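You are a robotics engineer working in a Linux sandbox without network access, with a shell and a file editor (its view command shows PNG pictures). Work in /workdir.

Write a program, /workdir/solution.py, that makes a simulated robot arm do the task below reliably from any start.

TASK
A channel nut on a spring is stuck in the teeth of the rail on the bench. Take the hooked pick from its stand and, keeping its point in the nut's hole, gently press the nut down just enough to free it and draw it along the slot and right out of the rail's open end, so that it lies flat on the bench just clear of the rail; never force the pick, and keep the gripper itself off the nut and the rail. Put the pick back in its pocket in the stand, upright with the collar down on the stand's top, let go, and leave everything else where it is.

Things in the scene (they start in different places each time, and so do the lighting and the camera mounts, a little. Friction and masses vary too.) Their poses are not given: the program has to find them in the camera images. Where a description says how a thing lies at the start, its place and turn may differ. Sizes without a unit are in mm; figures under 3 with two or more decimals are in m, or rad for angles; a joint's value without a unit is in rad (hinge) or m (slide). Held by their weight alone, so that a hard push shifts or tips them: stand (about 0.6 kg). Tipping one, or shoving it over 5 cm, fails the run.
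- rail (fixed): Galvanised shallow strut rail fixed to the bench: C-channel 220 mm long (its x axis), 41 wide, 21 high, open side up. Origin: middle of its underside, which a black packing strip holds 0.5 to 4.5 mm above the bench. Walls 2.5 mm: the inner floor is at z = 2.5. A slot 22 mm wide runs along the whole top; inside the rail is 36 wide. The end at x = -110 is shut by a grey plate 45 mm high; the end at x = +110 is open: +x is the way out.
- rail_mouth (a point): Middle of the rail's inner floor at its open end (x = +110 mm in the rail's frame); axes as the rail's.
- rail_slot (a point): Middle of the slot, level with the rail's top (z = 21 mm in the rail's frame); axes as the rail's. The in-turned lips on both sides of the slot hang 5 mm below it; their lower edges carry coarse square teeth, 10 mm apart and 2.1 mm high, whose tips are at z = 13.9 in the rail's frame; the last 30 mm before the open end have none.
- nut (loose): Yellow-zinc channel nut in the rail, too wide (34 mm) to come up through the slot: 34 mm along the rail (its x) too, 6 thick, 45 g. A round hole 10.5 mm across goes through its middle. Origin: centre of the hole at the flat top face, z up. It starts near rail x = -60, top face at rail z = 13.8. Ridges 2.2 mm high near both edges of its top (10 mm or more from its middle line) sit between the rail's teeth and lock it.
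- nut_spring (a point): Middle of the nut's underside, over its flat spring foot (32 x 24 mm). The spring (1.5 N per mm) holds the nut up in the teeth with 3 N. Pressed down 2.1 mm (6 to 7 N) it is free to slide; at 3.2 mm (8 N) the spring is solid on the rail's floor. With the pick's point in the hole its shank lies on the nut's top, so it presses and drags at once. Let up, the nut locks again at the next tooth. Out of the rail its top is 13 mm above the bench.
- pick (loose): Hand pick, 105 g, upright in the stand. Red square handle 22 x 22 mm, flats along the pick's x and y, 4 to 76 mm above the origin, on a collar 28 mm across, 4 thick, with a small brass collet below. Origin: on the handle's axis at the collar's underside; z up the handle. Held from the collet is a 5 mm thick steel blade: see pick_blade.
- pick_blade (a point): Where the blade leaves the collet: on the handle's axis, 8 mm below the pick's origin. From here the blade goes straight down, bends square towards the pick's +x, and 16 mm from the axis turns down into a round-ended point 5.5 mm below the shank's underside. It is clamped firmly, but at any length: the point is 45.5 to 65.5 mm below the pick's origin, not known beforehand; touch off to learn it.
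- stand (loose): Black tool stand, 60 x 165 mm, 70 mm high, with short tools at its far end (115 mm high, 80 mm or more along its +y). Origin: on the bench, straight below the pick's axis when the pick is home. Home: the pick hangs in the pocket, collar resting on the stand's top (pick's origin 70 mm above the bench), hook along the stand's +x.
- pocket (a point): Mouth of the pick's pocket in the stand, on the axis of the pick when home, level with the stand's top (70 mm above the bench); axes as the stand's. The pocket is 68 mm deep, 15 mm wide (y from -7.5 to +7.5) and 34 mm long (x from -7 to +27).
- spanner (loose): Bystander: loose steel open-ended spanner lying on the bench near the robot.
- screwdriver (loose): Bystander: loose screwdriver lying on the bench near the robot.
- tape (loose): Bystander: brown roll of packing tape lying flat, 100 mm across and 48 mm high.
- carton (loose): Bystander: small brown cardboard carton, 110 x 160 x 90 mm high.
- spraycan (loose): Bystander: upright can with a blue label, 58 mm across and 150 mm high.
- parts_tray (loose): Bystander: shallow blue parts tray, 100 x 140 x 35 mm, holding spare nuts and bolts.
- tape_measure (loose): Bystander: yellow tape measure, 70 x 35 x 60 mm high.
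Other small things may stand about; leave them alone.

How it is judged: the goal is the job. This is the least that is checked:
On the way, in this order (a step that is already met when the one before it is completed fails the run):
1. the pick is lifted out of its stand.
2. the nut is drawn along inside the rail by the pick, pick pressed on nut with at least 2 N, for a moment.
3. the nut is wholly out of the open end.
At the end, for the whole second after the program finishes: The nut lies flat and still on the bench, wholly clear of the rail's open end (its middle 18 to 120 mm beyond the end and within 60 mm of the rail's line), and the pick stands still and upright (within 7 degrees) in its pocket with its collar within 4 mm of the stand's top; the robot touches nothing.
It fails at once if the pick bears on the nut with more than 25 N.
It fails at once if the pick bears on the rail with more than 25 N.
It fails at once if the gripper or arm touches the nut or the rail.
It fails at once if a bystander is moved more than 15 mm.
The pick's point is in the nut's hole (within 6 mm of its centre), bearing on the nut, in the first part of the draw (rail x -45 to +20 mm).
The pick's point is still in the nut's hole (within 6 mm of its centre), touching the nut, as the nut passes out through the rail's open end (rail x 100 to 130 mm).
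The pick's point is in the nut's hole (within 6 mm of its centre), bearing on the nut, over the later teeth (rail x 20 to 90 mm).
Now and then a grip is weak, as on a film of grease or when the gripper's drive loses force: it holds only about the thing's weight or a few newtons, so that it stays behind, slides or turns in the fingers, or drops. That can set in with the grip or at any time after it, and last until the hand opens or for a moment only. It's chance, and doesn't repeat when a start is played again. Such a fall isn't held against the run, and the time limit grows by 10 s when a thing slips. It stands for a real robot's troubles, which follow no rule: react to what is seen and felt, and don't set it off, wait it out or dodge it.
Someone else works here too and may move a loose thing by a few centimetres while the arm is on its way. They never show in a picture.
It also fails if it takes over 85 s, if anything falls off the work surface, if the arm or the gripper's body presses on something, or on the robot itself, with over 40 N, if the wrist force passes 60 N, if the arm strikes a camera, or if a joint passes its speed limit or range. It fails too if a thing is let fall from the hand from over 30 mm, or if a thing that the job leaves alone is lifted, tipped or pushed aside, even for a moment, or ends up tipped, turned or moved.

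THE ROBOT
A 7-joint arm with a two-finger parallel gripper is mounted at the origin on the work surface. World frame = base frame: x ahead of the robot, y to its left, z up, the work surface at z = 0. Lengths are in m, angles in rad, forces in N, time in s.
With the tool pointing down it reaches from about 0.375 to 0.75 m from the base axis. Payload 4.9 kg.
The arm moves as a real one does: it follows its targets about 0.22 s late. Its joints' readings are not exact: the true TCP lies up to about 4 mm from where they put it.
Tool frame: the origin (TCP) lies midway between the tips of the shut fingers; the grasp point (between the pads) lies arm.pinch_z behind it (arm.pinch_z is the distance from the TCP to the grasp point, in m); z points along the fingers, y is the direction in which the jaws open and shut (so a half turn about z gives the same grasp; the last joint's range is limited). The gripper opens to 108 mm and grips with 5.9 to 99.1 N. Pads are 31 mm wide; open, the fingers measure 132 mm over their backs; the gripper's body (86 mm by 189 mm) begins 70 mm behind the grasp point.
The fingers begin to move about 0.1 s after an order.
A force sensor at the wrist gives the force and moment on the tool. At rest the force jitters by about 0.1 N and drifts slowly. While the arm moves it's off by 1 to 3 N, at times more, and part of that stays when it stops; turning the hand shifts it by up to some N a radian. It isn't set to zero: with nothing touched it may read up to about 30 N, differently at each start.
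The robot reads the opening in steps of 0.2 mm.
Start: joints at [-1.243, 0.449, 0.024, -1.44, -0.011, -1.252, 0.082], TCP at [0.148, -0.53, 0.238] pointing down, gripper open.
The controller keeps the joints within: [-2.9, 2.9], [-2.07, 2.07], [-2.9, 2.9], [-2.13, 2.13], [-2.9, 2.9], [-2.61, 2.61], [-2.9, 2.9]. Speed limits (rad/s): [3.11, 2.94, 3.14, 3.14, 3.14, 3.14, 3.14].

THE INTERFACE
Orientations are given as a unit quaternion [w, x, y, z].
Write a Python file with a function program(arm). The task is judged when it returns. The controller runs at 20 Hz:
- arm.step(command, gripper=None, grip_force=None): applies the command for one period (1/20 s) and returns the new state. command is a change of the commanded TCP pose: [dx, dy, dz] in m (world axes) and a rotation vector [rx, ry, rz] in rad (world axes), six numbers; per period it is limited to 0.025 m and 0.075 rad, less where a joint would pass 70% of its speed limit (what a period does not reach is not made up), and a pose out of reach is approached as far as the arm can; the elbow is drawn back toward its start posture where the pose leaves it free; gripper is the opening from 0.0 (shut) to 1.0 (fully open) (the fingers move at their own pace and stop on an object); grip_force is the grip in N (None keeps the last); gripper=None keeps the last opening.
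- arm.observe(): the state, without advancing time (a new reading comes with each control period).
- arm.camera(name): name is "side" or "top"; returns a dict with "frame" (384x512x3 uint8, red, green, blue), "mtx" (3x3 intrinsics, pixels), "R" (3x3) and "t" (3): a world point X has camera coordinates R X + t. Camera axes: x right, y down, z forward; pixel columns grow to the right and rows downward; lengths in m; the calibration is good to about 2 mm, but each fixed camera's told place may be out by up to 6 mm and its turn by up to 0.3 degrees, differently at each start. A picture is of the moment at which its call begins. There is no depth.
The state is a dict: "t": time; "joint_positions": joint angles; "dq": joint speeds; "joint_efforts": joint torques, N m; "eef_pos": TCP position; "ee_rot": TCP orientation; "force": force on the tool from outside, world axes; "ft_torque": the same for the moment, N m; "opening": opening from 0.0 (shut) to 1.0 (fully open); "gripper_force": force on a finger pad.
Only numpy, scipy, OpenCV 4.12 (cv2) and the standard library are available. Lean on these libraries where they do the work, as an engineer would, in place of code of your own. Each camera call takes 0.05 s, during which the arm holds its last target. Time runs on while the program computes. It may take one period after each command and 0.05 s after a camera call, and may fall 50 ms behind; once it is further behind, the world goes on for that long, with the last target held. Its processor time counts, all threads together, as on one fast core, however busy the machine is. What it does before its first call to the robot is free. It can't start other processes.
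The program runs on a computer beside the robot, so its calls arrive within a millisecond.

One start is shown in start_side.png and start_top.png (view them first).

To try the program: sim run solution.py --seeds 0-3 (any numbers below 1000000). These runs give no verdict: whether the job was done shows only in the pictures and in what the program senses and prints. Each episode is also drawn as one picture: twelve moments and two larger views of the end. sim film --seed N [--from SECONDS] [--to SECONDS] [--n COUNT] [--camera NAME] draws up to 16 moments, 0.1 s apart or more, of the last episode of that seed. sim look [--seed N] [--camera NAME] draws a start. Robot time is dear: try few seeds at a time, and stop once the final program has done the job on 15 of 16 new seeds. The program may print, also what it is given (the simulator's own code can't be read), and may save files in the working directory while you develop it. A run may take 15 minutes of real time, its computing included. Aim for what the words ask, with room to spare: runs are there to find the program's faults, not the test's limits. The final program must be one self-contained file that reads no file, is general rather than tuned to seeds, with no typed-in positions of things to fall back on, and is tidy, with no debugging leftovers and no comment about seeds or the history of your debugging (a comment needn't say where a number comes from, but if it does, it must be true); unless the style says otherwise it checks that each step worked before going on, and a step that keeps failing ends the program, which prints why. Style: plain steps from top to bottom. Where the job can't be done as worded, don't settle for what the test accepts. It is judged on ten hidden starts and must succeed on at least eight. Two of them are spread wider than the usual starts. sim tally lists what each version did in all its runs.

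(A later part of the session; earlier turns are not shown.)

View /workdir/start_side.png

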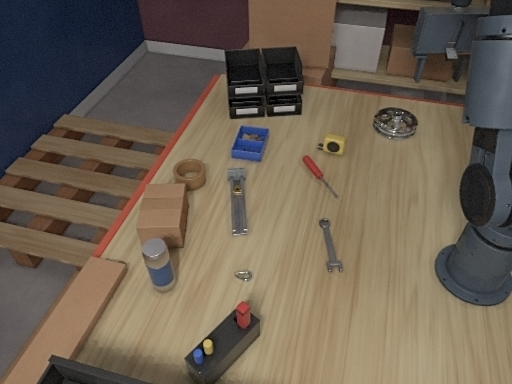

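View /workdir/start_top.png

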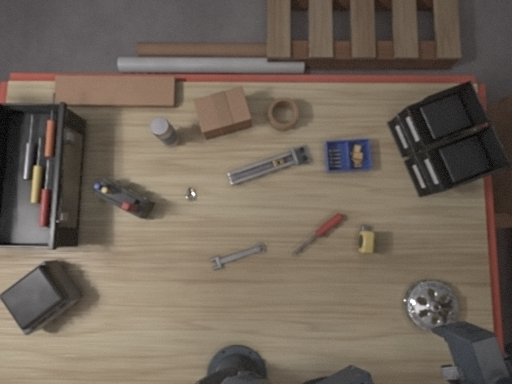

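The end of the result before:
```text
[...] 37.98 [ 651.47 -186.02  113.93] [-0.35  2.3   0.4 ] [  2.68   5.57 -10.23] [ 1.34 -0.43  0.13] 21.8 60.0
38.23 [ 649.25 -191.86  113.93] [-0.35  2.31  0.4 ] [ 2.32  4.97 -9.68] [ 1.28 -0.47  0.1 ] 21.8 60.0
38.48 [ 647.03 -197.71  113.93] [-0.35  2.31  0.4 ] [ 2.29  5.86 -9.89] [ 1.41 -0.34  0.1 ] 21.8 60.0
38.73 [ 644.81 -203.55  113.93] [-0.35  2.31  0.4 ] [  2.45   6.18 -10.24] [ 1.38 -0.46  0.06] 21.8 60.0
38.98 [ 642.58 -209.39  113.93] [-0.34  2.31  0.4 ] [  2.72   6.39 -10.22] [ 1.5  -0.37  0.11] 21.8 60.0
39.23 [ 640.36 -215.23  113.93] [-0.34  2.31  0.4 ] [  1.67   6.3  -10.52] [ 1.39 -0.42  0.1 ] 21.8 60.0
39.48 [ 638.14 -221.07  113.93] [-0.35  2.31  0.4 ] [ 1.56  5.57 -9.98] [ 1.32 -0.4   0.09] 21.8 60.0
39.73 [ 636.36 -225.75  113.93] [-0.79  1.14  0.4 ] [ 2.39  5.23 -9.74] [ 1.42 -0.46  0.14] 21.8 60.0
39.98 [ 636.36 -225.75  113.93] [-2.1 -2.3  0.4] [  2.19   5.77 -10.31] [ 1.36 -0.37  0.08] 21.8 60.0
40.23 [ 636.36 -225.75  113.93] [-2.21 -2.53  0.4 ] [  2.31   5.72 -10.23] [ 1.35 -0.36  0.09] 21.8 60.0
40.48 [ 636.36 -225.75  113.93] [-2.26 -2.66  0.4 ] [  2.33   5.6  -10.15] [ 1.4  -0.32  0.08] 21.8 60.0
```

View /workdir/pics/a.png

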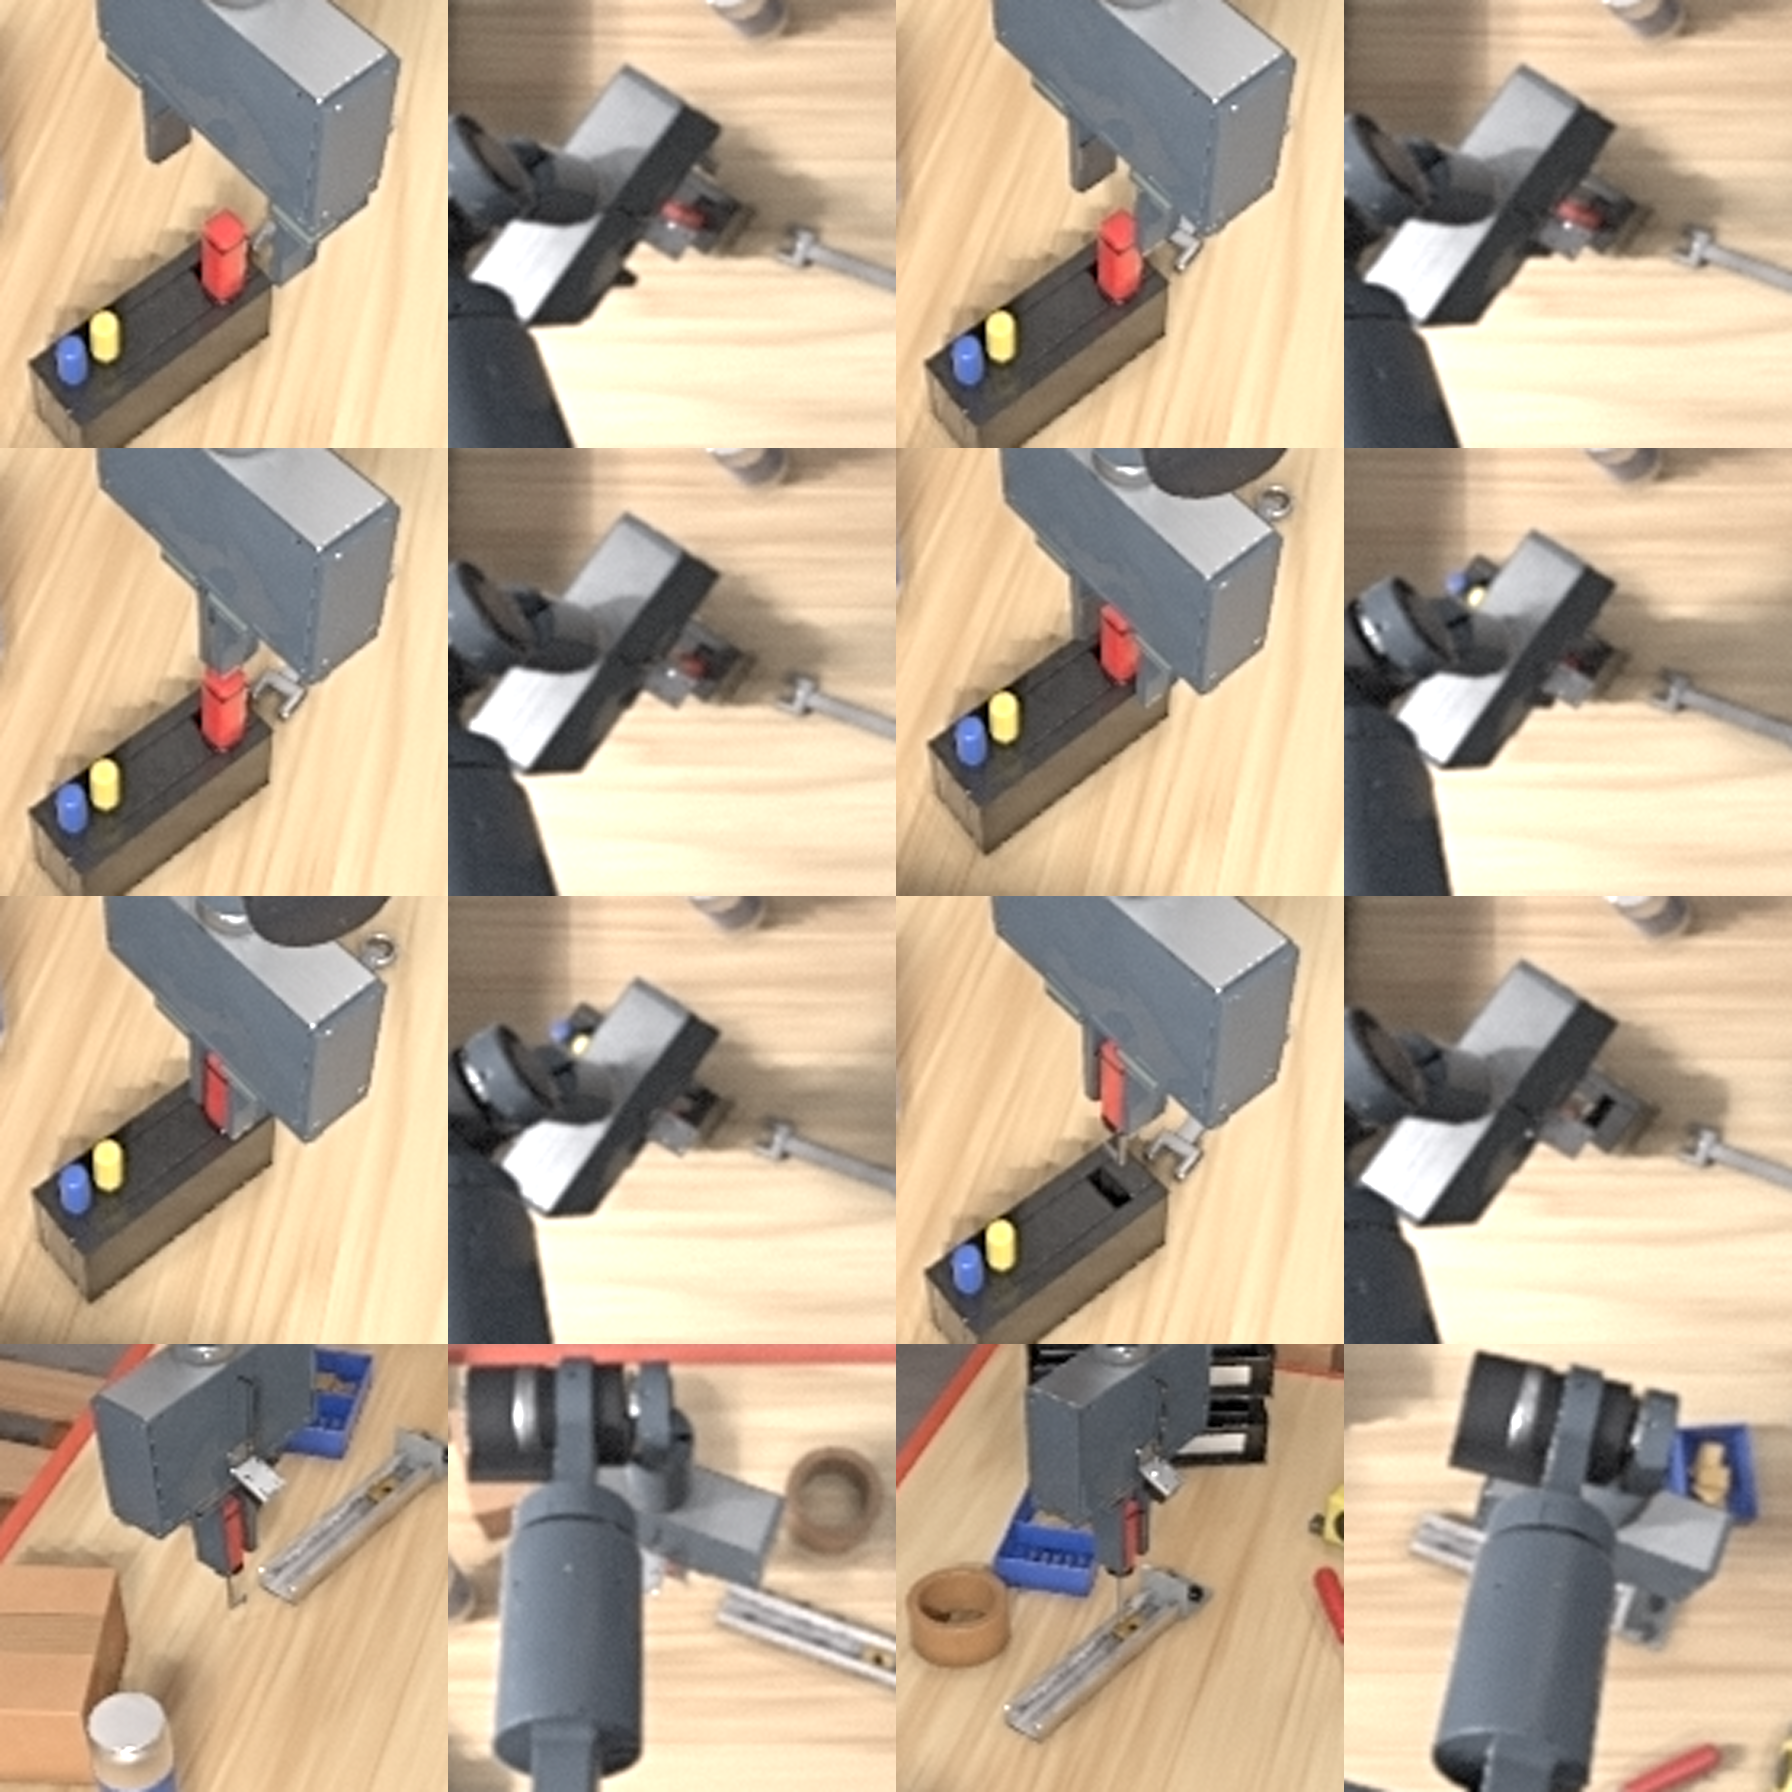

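```bash
cd /workdir; cat > vis.py <<'E'
"""Draws a spring nut out of a strut rail with a hooked pick, then puts the pick back.

The cameras find the stand and the rail to a few millimetres. The rest is done by touch:
the pick's point feels for the rail's floor, the two lips and the nut's front edge.
"""
import itertools

import cv2
import numpy as np
from scipy import ndimage, optimize
from scipy.spatial.transform import Rotation

cv2.setNumThreads(1)

MM = 1e-3
UP = np.array([0.0, 0.0, 1.0])


class Failed(Exception):
    """A step did not work; the message says why."""


# ---------------------------------------------------------------- shapes

def heading(yaw):
    return np.array([np.cos(yaw), np.sin(yaw), 0.0])


def wrap(angle):
    return (angle + np.pi) % (2 * np.pi) - np.pi


def place(poses, points):
    """World coordinates of a thing's own points, for one pose (x, y, yaw) or for many."""
    x, y, yaw = np.asarray(poses).T[..., None] if np.ndim(poses) == 2 else poses
    px, py, pz = np.asarray(points).T
    c, s = np.cos(yaw), np.sin(yaw)
    return np.stack([x + c * px - s * py, y + s * px + c * py, pz + 0 * x], -1)


def box(xs, ys, zs):
    """Corners of a box whose extents are given in mm."""
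    return np.array(list(itertools.product(xs, ys, zs))) * MM


def cylinder(x, y, radius, zs):
    """Rim points of an upright cylinder whose sizes are given in mm."""
    turns = np.linspace(0, 2 * np.pi, 16, endpoint=False)
    return np.array([[x + radius * np.cos(a), y + radius * np.sin(a), z] for a in turns for z in zs]) * MM


# A model is a list of convex, evenly coloured parts, painted in order. Heights are above the bench.
STAND_FACE = box((-20, 40), (-30, 135), [70])
YELLOW_TOOL = cylinder(10, 90, 10, (70, 115))
BLUE_TOOL = cylinder(10, 120, 9, (70, 115))
HANDLE = box((-11, 11), (-11, 11), (74, 146))
EMPTY_STAND = [box((-20, 40), (-30, 135), (0, 70)), STAND_FACE, box((-7, 27), (-7.5, 7.5), [70]),
               YELLOW_TOOL, YELLOW_TOOL[1::2], BLUE_TOOL, BLUE_TOOL[1::2]]
FULL_STAND = EMPTY_STAND + [cylinder(0, 0, 14, (70, 74)), HANDLE, HANDLE[1::2]]

RAIL_FACE = box((-110, 110), (-20.5, 20.5), [23.5])


def rail_model(nut_x):
    x = nut_x / MM
    return [box((-110, 110), (-20.5, 20.5), (2.5, 23.5)), box((-110, 110), (-18, 18), (5, 23.5)),
            box((x - 17, x + 17), (-13, 13), (12, 16.3)), cylinder(x, 0, 5.25, [16.3]),
            box((-110, 110), (-20.5, -11), [23.5]), box((-110, 110), (11, 20.5), [23.5])]


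def fingers_model(height):
    """The open fingers, with the jaws along x and the TCP at the given height."""
    z = height / MM
    return [box(xs, (-15.5, 15.5), (z, z + 70)) for xs in ((-66, -54), (54, 66))]


# ---------------------------------------------------------------- seeing

class View:
    """Averaged frames of one camera. shift corrects the camera's told place."""

    def __init__(self, shots, shift=(0.0, 0.0)):
        self.K, self.R, t = (np.array(shots[0][k], float) for k in ("mtx", "R", "t"))
        self.eye = -self.R.T @ t + [*shift, 0.0]
        self.rgb = sum(s["frame"].astype(np.float32) for s in shots) / len(shots)
        r, g, b = cv2.split(cv2.GaussianBlur(self.rgb, (0, 0), 0.6))
        self.red = (r - np.maximum(g, b) - abs(g - b)) / (r + 20)
        # Wood and yellow zinc are warm, steel and black plastic are not, in light or in shade.
        self.warm = (r + g - 2 * b) / (r + g + b + 20)

    def pixel(self, points):
        p = (points - self.eye) @ (self.K @ self.R).T
        return p[..., :2] / p[..., 2:]

    def point(self, pixel, z):
        ray = self.R.T @ np.linalg.solve(self.K, [*pixel, 1.0])
        return self.eye + ray * (z - self.eye[2]) / ray[2]

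    def sample(self, image, points):
        """The image's values at world points; NaN outside the picture."""
        uv = self.pixel(points)
        return ndimage.map_coordinates(image, [uv[..., 1], uv[..., 0]], order=1, cval=np.nan)

    def sees(self, points):
        return np.isfinite(self.sample(self.warm, points)).all()

    def blobs(self, mask, smallest, largest, z):
        """World points, at height z, of the mask's patches with an area in the given range."""
        _, _, stats, centres = cv2.connectedComponentsWithStats(mask.astype(np.uint8))
        return [self.point(c, z) for c, area in zip(centres[1:], stats[1:, cv2.CC_STAT_AREA])
                if smallest < area < largest]


def fit_model(view, model, pose, free=3, rounds=3):
    """Refines the first `free` numbers of pose until a painting of the model matches the picture."""
    fine = 4
    unit = np.array([MM, MM, 0.01])
    luma_chroma = np.float32([[0.3, 0.59, 0.11], [1.4, -1.18, -0.22], [-0.45, -0.885, 1.335]])
    pose = np.array(pose, float)
    uv = view.pixel(place(pose, np.vstack(model)))
    corner = np.maximum(uv.min(0) - 8, 0).astype(int)
    right, bottom = np.maximum(uv.max(0) + 9, 0).astype(int)
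    seen = view.rgb[corner[1]:bottom, corner[0]:right]
    rows, cols = seen.shape[:2]
    if min(rows, cols) < 12:
        raise Failed("what I wanted to look at is outside the picture")

    def paint(at, colours):
        canvas = np.zeros((rows * fine, cols * fine, 4), np.uint8)
        for part, colour in zip(model, colours):
            points = ((view.pixel(place(at, part)) - corner + 0.5) * fine - 0.5) * 16
            cv2.fillConvexPoly(canvas, cv2.convexHull(points.astype(np.int32)), (*colour, 255), shift=4)
        return canvas

    def moved(change):
        return pose + np.pad(change, (0, 3 - free)) * unit

    def mismatch(change):
        layer = cv2.resize(paint(moved(change), colours), (cols, rows), interpolation=cv2.INTER_AREA)
        layer = cv2.GaussianBlur(layer.astype(np.float32), (0, 0), 0.8)
        error = layer[..., :3] + (1 - layer[..., 3:] / 255) * backdrop - seen
        return (cv2.GaussianBlur(error, (0, 0), 0.7)[near] @ luma_chroma.T * weight).ravel().astype(float)

    for _ in range(rounds):
        labels = paint(pose, [(k + 1, 0, 0) for k in range(len(model))])[fine // 2::fine, fine // 2::fine, 0]
        colours = [np.median(seen[labels == k + 1], 0).tolist() if (labels == k + 1).any() else (0, 0, 0)
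                   for k in range(len(model))]
        clear = (~ndimage.binary_dilation(labels > 0, iterations=2)).astype(np.float32) + 1e-5
        backdrop = cv2.GaussianBlur(seen * clear[..., None], (0, 0), 2) / cv2.GaussianBlur(clear, (0, 0), 2)[..., None]
        near = ndimage.binary_dilation(labels > 0, iterations=4)
        weight = 1 / (cv2.GaussianBlur(seen.max(2), (0, 0), 2)[near][:, None] + 20)
        fit = optimize.least_squares(
            mismatch, np.zeros(free), loss="soft_l1", f_scale=0.1, max_nfev=4,
            jac=lambda c: np.transpose([mismatch(c + d / 2) - mismatch(c - d / 2) for d in np.eye(free)]))
        pose = moved(fit.x)
    return pose


def contrast(view, face, poses):
    """For each pose, how much warmer it is just outside a rectangular top face than just inside."""
    corners = face[[0, 2, 3, 1]]
    outside, inside = [], []
    for a, b in zip(corners, np.roll(corners, -1, 0)):
        length = np.linalg.norm(b - a)
        edge = np.linspace(a, b, int(length / (20 * MM)) + 2)[1:-1]
        out = np.cross(b - a, UP) / length * 6 * MM
        outside += list(edge + out)
        inside += list(edge - out)
    outside, inside = (view.sample(view.warm, place(poses, p)).clip(0.03, 0.2) for p in (outside, inside))
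    return np.nan_to_num(outside - inside).mean(-1)


def stand_score(view, poses):
    """Near 1 where a dark top face carries the yellow and the blue tool."""
    tools = view.sample(view.warm, place(poses, [YELLOW_TOOL.mean(0), BLUE_TOOL.mean(0)]))
    yellow, blue = np.nan_to_num(tools).T
    return 8 * contrast(view, STAND_FACE, poses) + 0.5 * yellow.clip(0, 0.5) - blue.clip(-0.3, 0)


def poses_around(pose, reach, degrees):
    shifts = np.arange(-reach, reach + MM, 5 * MM)
    turns = np.radians(np.arange(-degrees, degrees + 1, 3))
    return pose + np.stack(np.meshgrid(shifts, shifts, turns), -1).reshape(-1, 3)


def find_stand(top, model):
    """The stand's pose, searched for around every small blue thing in the top view."""
    poses = [[*(tool - place([0, 0, yaw], BLUE_TOOL.mean(0)))[:2] + shift[:2], yaw]
             for tool in top.blobs(top.warm < -0.15, 8, 200, 0.1)
             for yaw in np.radians(np.arange(-180, 180, 2)) for shift in [np.zeros(2)]]
    scores = stand_score(top, np.reshape(poses, (-1, 3)))
    if not poses or scores.max() < 0.5:
        raise Failed("I cannot see the stand")
    poses = poses_around(poses[scores.argmax()], 5 * MM, 3)
    return fit_model(top, model, poses[stand_score(top, poses).argmax()])


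def find_nut(view, rail):
    """The rail x of the nut, the only warm thing in the slot, or None if the slot is empty."""
    xs = np.arange(-100, 101) * MM
    warmth = view.sample(view.warm, place(rail, [[x, 0, 16 * MM] for x in xs]))
    warmth = ndimage.uniform_filter1d(np.nan_to_num(warmth - np.nanmedian(warmth)), 31)
    return xs[warmth.argmax()] if warmth.max() > 0.1 else None


def find_rail(top):
    """The rail's pose and the nut's rail x: a long grey face with a warm spot near its shut end."""
    spots = cv2.morphologyEx(top.warm.clip(0, 0.3), cv2.MORPH_TOPHAT, np.ones((13, 13), np.uint8))
    nuts = [n for n in top.blobs(spots > 0.08, 10, 200, 16 * MM) if 0.3 < np.hypot(n[0], n[1]) < 0.85]
    poses = np.reshape([[*(n + d * heading(yaw))[:2], yaw] for n in nuts for d in (0.05, 0.06, 0.07)
                        for yaw in np.radians(np.arange(-180, 180, 2))], (-1, 3))
    scores = contrast(top, RAIL_FACE, poses)
    if not nuts or scores.max() < 0.045:
        raise Failed("I cannot see the rail")
    rail = poses[scores.argmax()]
    for _ in range(2):
        nut_x = find_nut(top, rail)
        if nut_x is None:
            raise Failed("I cannot see the nut in the rail")
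        rail = fit_model(top, rail_model(nut_x), rail, rounds=2)
    return rail, nut_x
E
cat > t1.py <<'E'
from vis import *
import pickle,time,sys
rows=[];rr=[]
def rect(v,p,xs,ys,z):
    X,Y=np.meshgrid(xs,ys)
    P=place(p,np.c_[X.ravel(),Y.ravel(),X.ravel()*0+z]*MM)
    return np.nan_to_num(np.stack([v.sample(v.rgb[...,k],P).reshape(X.shape) for k in(2,1,0)],-1)*1.4).clip(0,255).astype(np.uint8)
def over(v,m,p,w=88,k=5):
    c=np.round(v.pixel(place(p,np.vstack(m[:2]).mean(0))))
    im=cv2.resize(cv2.getRectSubPix(v.rgb[...,::-1].copy(),(w,w),tuple(c-.5)),None,fx=k,fy=k,interpolation=cv2.INTER_CUBIC)
    im=(im*1.5).clip(0,255).astype(np.uint8)
    for part in m:
        q=(v.pixel(place(p,part))-(c-w/2)+.5)*k-.5
        cv2.polylines(im,[cv2.convexHull(np.round(q).astype(np.int32))],True,(0,255,0))
    return im
f=lambda p:np.round([p[0]*1e3,p[1]*1e3,np.degrees(p[2])],1)
if __name__=='__main__':
  for i in range(int(sys.argv[1]),int(sys.argv[1])+8):
    d=pickle.load(open(f'data/s{i}.pkl','rb'))
    t=time.time()
    top,side=View(d['top'][:2]),View(d['side'][:2])
    p=find_stand(top,FULL_STAND);t1=time.time()
    h=[min(v.blobs(v.red>.25,30,900,.109),key=lambda h:np.linalg.norm(h[:2]-p[:2])) for v in(top,side)]
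    q=fit_model(side,FULL_STAND,[*h[1][:2],p[2]]);t2=time.time()
    q2=fit_model(side,FULL_STAND,q+[.004,-.004,.03])
    r,nx=find_rail(top);t3=time.time()
    g=poses_around(r,.015,0);r2=fit_model(side,rail_model(nx),g[contrast(side,RAIL_FACE,g).argmax()])
    print(i,f(p),f(q),f(q2-q),f(h[0]-p)[:2],f(h[1]-q)[:2],stand_score(top,p).round(2),stand_score(side,q).round(2),'rail',f(r),f(r2),nx,find_nut(side,r2),np.round([t1-t,t2-t1,t3-t2],2))
    rows.append(np.hstack([over(top,FULL_STAND,p),over(side,FULL_STAND,q)]))
    rr.append(np.hstack([over(top,rail_model(nx),r),over(side,rail_model(nx),r2)]))
  cv2.imwrite('pics/a.png',np.vstack([np.hstack(rows[i:i+2]) for i in(0,2,4,6)]))
  log,pics,st,rail,h=pickle.load(open('data/e1.pkl','rb'))
  v=View(pics['open']['side']);e=pics['open']['s']['eef_pos'];m=fingers_model(e[2]);p=fit_model(v,m,[e[0],e[1],st[2]],2);print(f(p),e)
  q=fit_model(v,FULL_STAND,[.472,.243,st[2]]);v2=View(pics['lift']['side']);q2=fit_model(v2,EMPTY_STAND,q);print(f(q),f(q2))
  rr[7]=np.hstack([over(v,m,p),over(v2,EMPTY_STAND,q2)])
  cv2.imwrite('pics/b.png',np.vstack([np.hstack(rr[i:i+2]) for i in(0,2,4,6)]))
E
OMP_NUM_THREADS=1 python3 t1.py 0
```

View /workdir/pics/a.png

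View /workdir/pics/b.png

```text
0 [481.3 241.2 -34.3] [472.5 241.4 -34.1] [ 0.3 -0.8  0.2] [1.1 1.1] [0.7 3.4] 0.69 1.1 rail [ 647.6 -194.    69.1] [ 642.7 -180.8   69.2] -0.058 -0.056 [0.05 0.05 0.14]
1 [436.4 313.7  -3.6] [440.2 306.2  -3.5] [ 0.2 -0.2  0.2] [0.8 2.7] [1.1 1.6] 0.74 1.24 rail [462.5  48.5 109.2] [464.1  44.1 109.7] -0.061 -0.055 [0.05 0.04 0.15]
2 [448.8 321.4 -25.8] [449.8 325.3 -25.2] [ 0.4 -1.   0.3] [0.4 1.4] [1.6 1.3] 0.74 0.92 rail [ 590.  -102.5   72.9] [593.7 -92.6  73.6] -0.06 -0.058 [0.05 0.05 0.13]
3 [484.4 328.7  -4.6] [484.6 333.   -4.5] [-0.1 -0.1 -0.1] [1.3 1. ] [1.  0.3] 0.72 0.72 rail [ 553.4 -168.3   93.5] [ 552.1 -162.9   93.6] -0.056 -0.056 [0.05 0.03 0.12]
4 [515.1 248.2  -7.6] [516.6 251.4  -6.6] [ 0.1 -1.   0. ] [2.8 3.1] [ 2.7 -0.5] 0.65 0.83 rail [ 573.2 -102.7   71.9] [580.5 -92.2  73.1] -0.058 -0.059000000000000004 [0.04 0.05 0.16]
5 [569.8 344.1 -21.7] [570.2 343.9 -20.3] [0.  0.1 0. ] [ 0.9 -1.2] [-0.4  2.5] 0.71 1.03 rail [642.7 -25.8  80.6] [644.8 -20.3  81.2] -0.056 -0.061 [0.04 0.04 0.14]
Traceback (most recent call last):
  File "/workdir/t1.py", line 22, in <module>
    p=find_stand(top,FULL_STAND);t1=time.time()
  File "/workdir/vis.py", line 193, in find_stand
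    raise Failed("I cannot see the stand")
vis.Failed: I cannot see the stand
```

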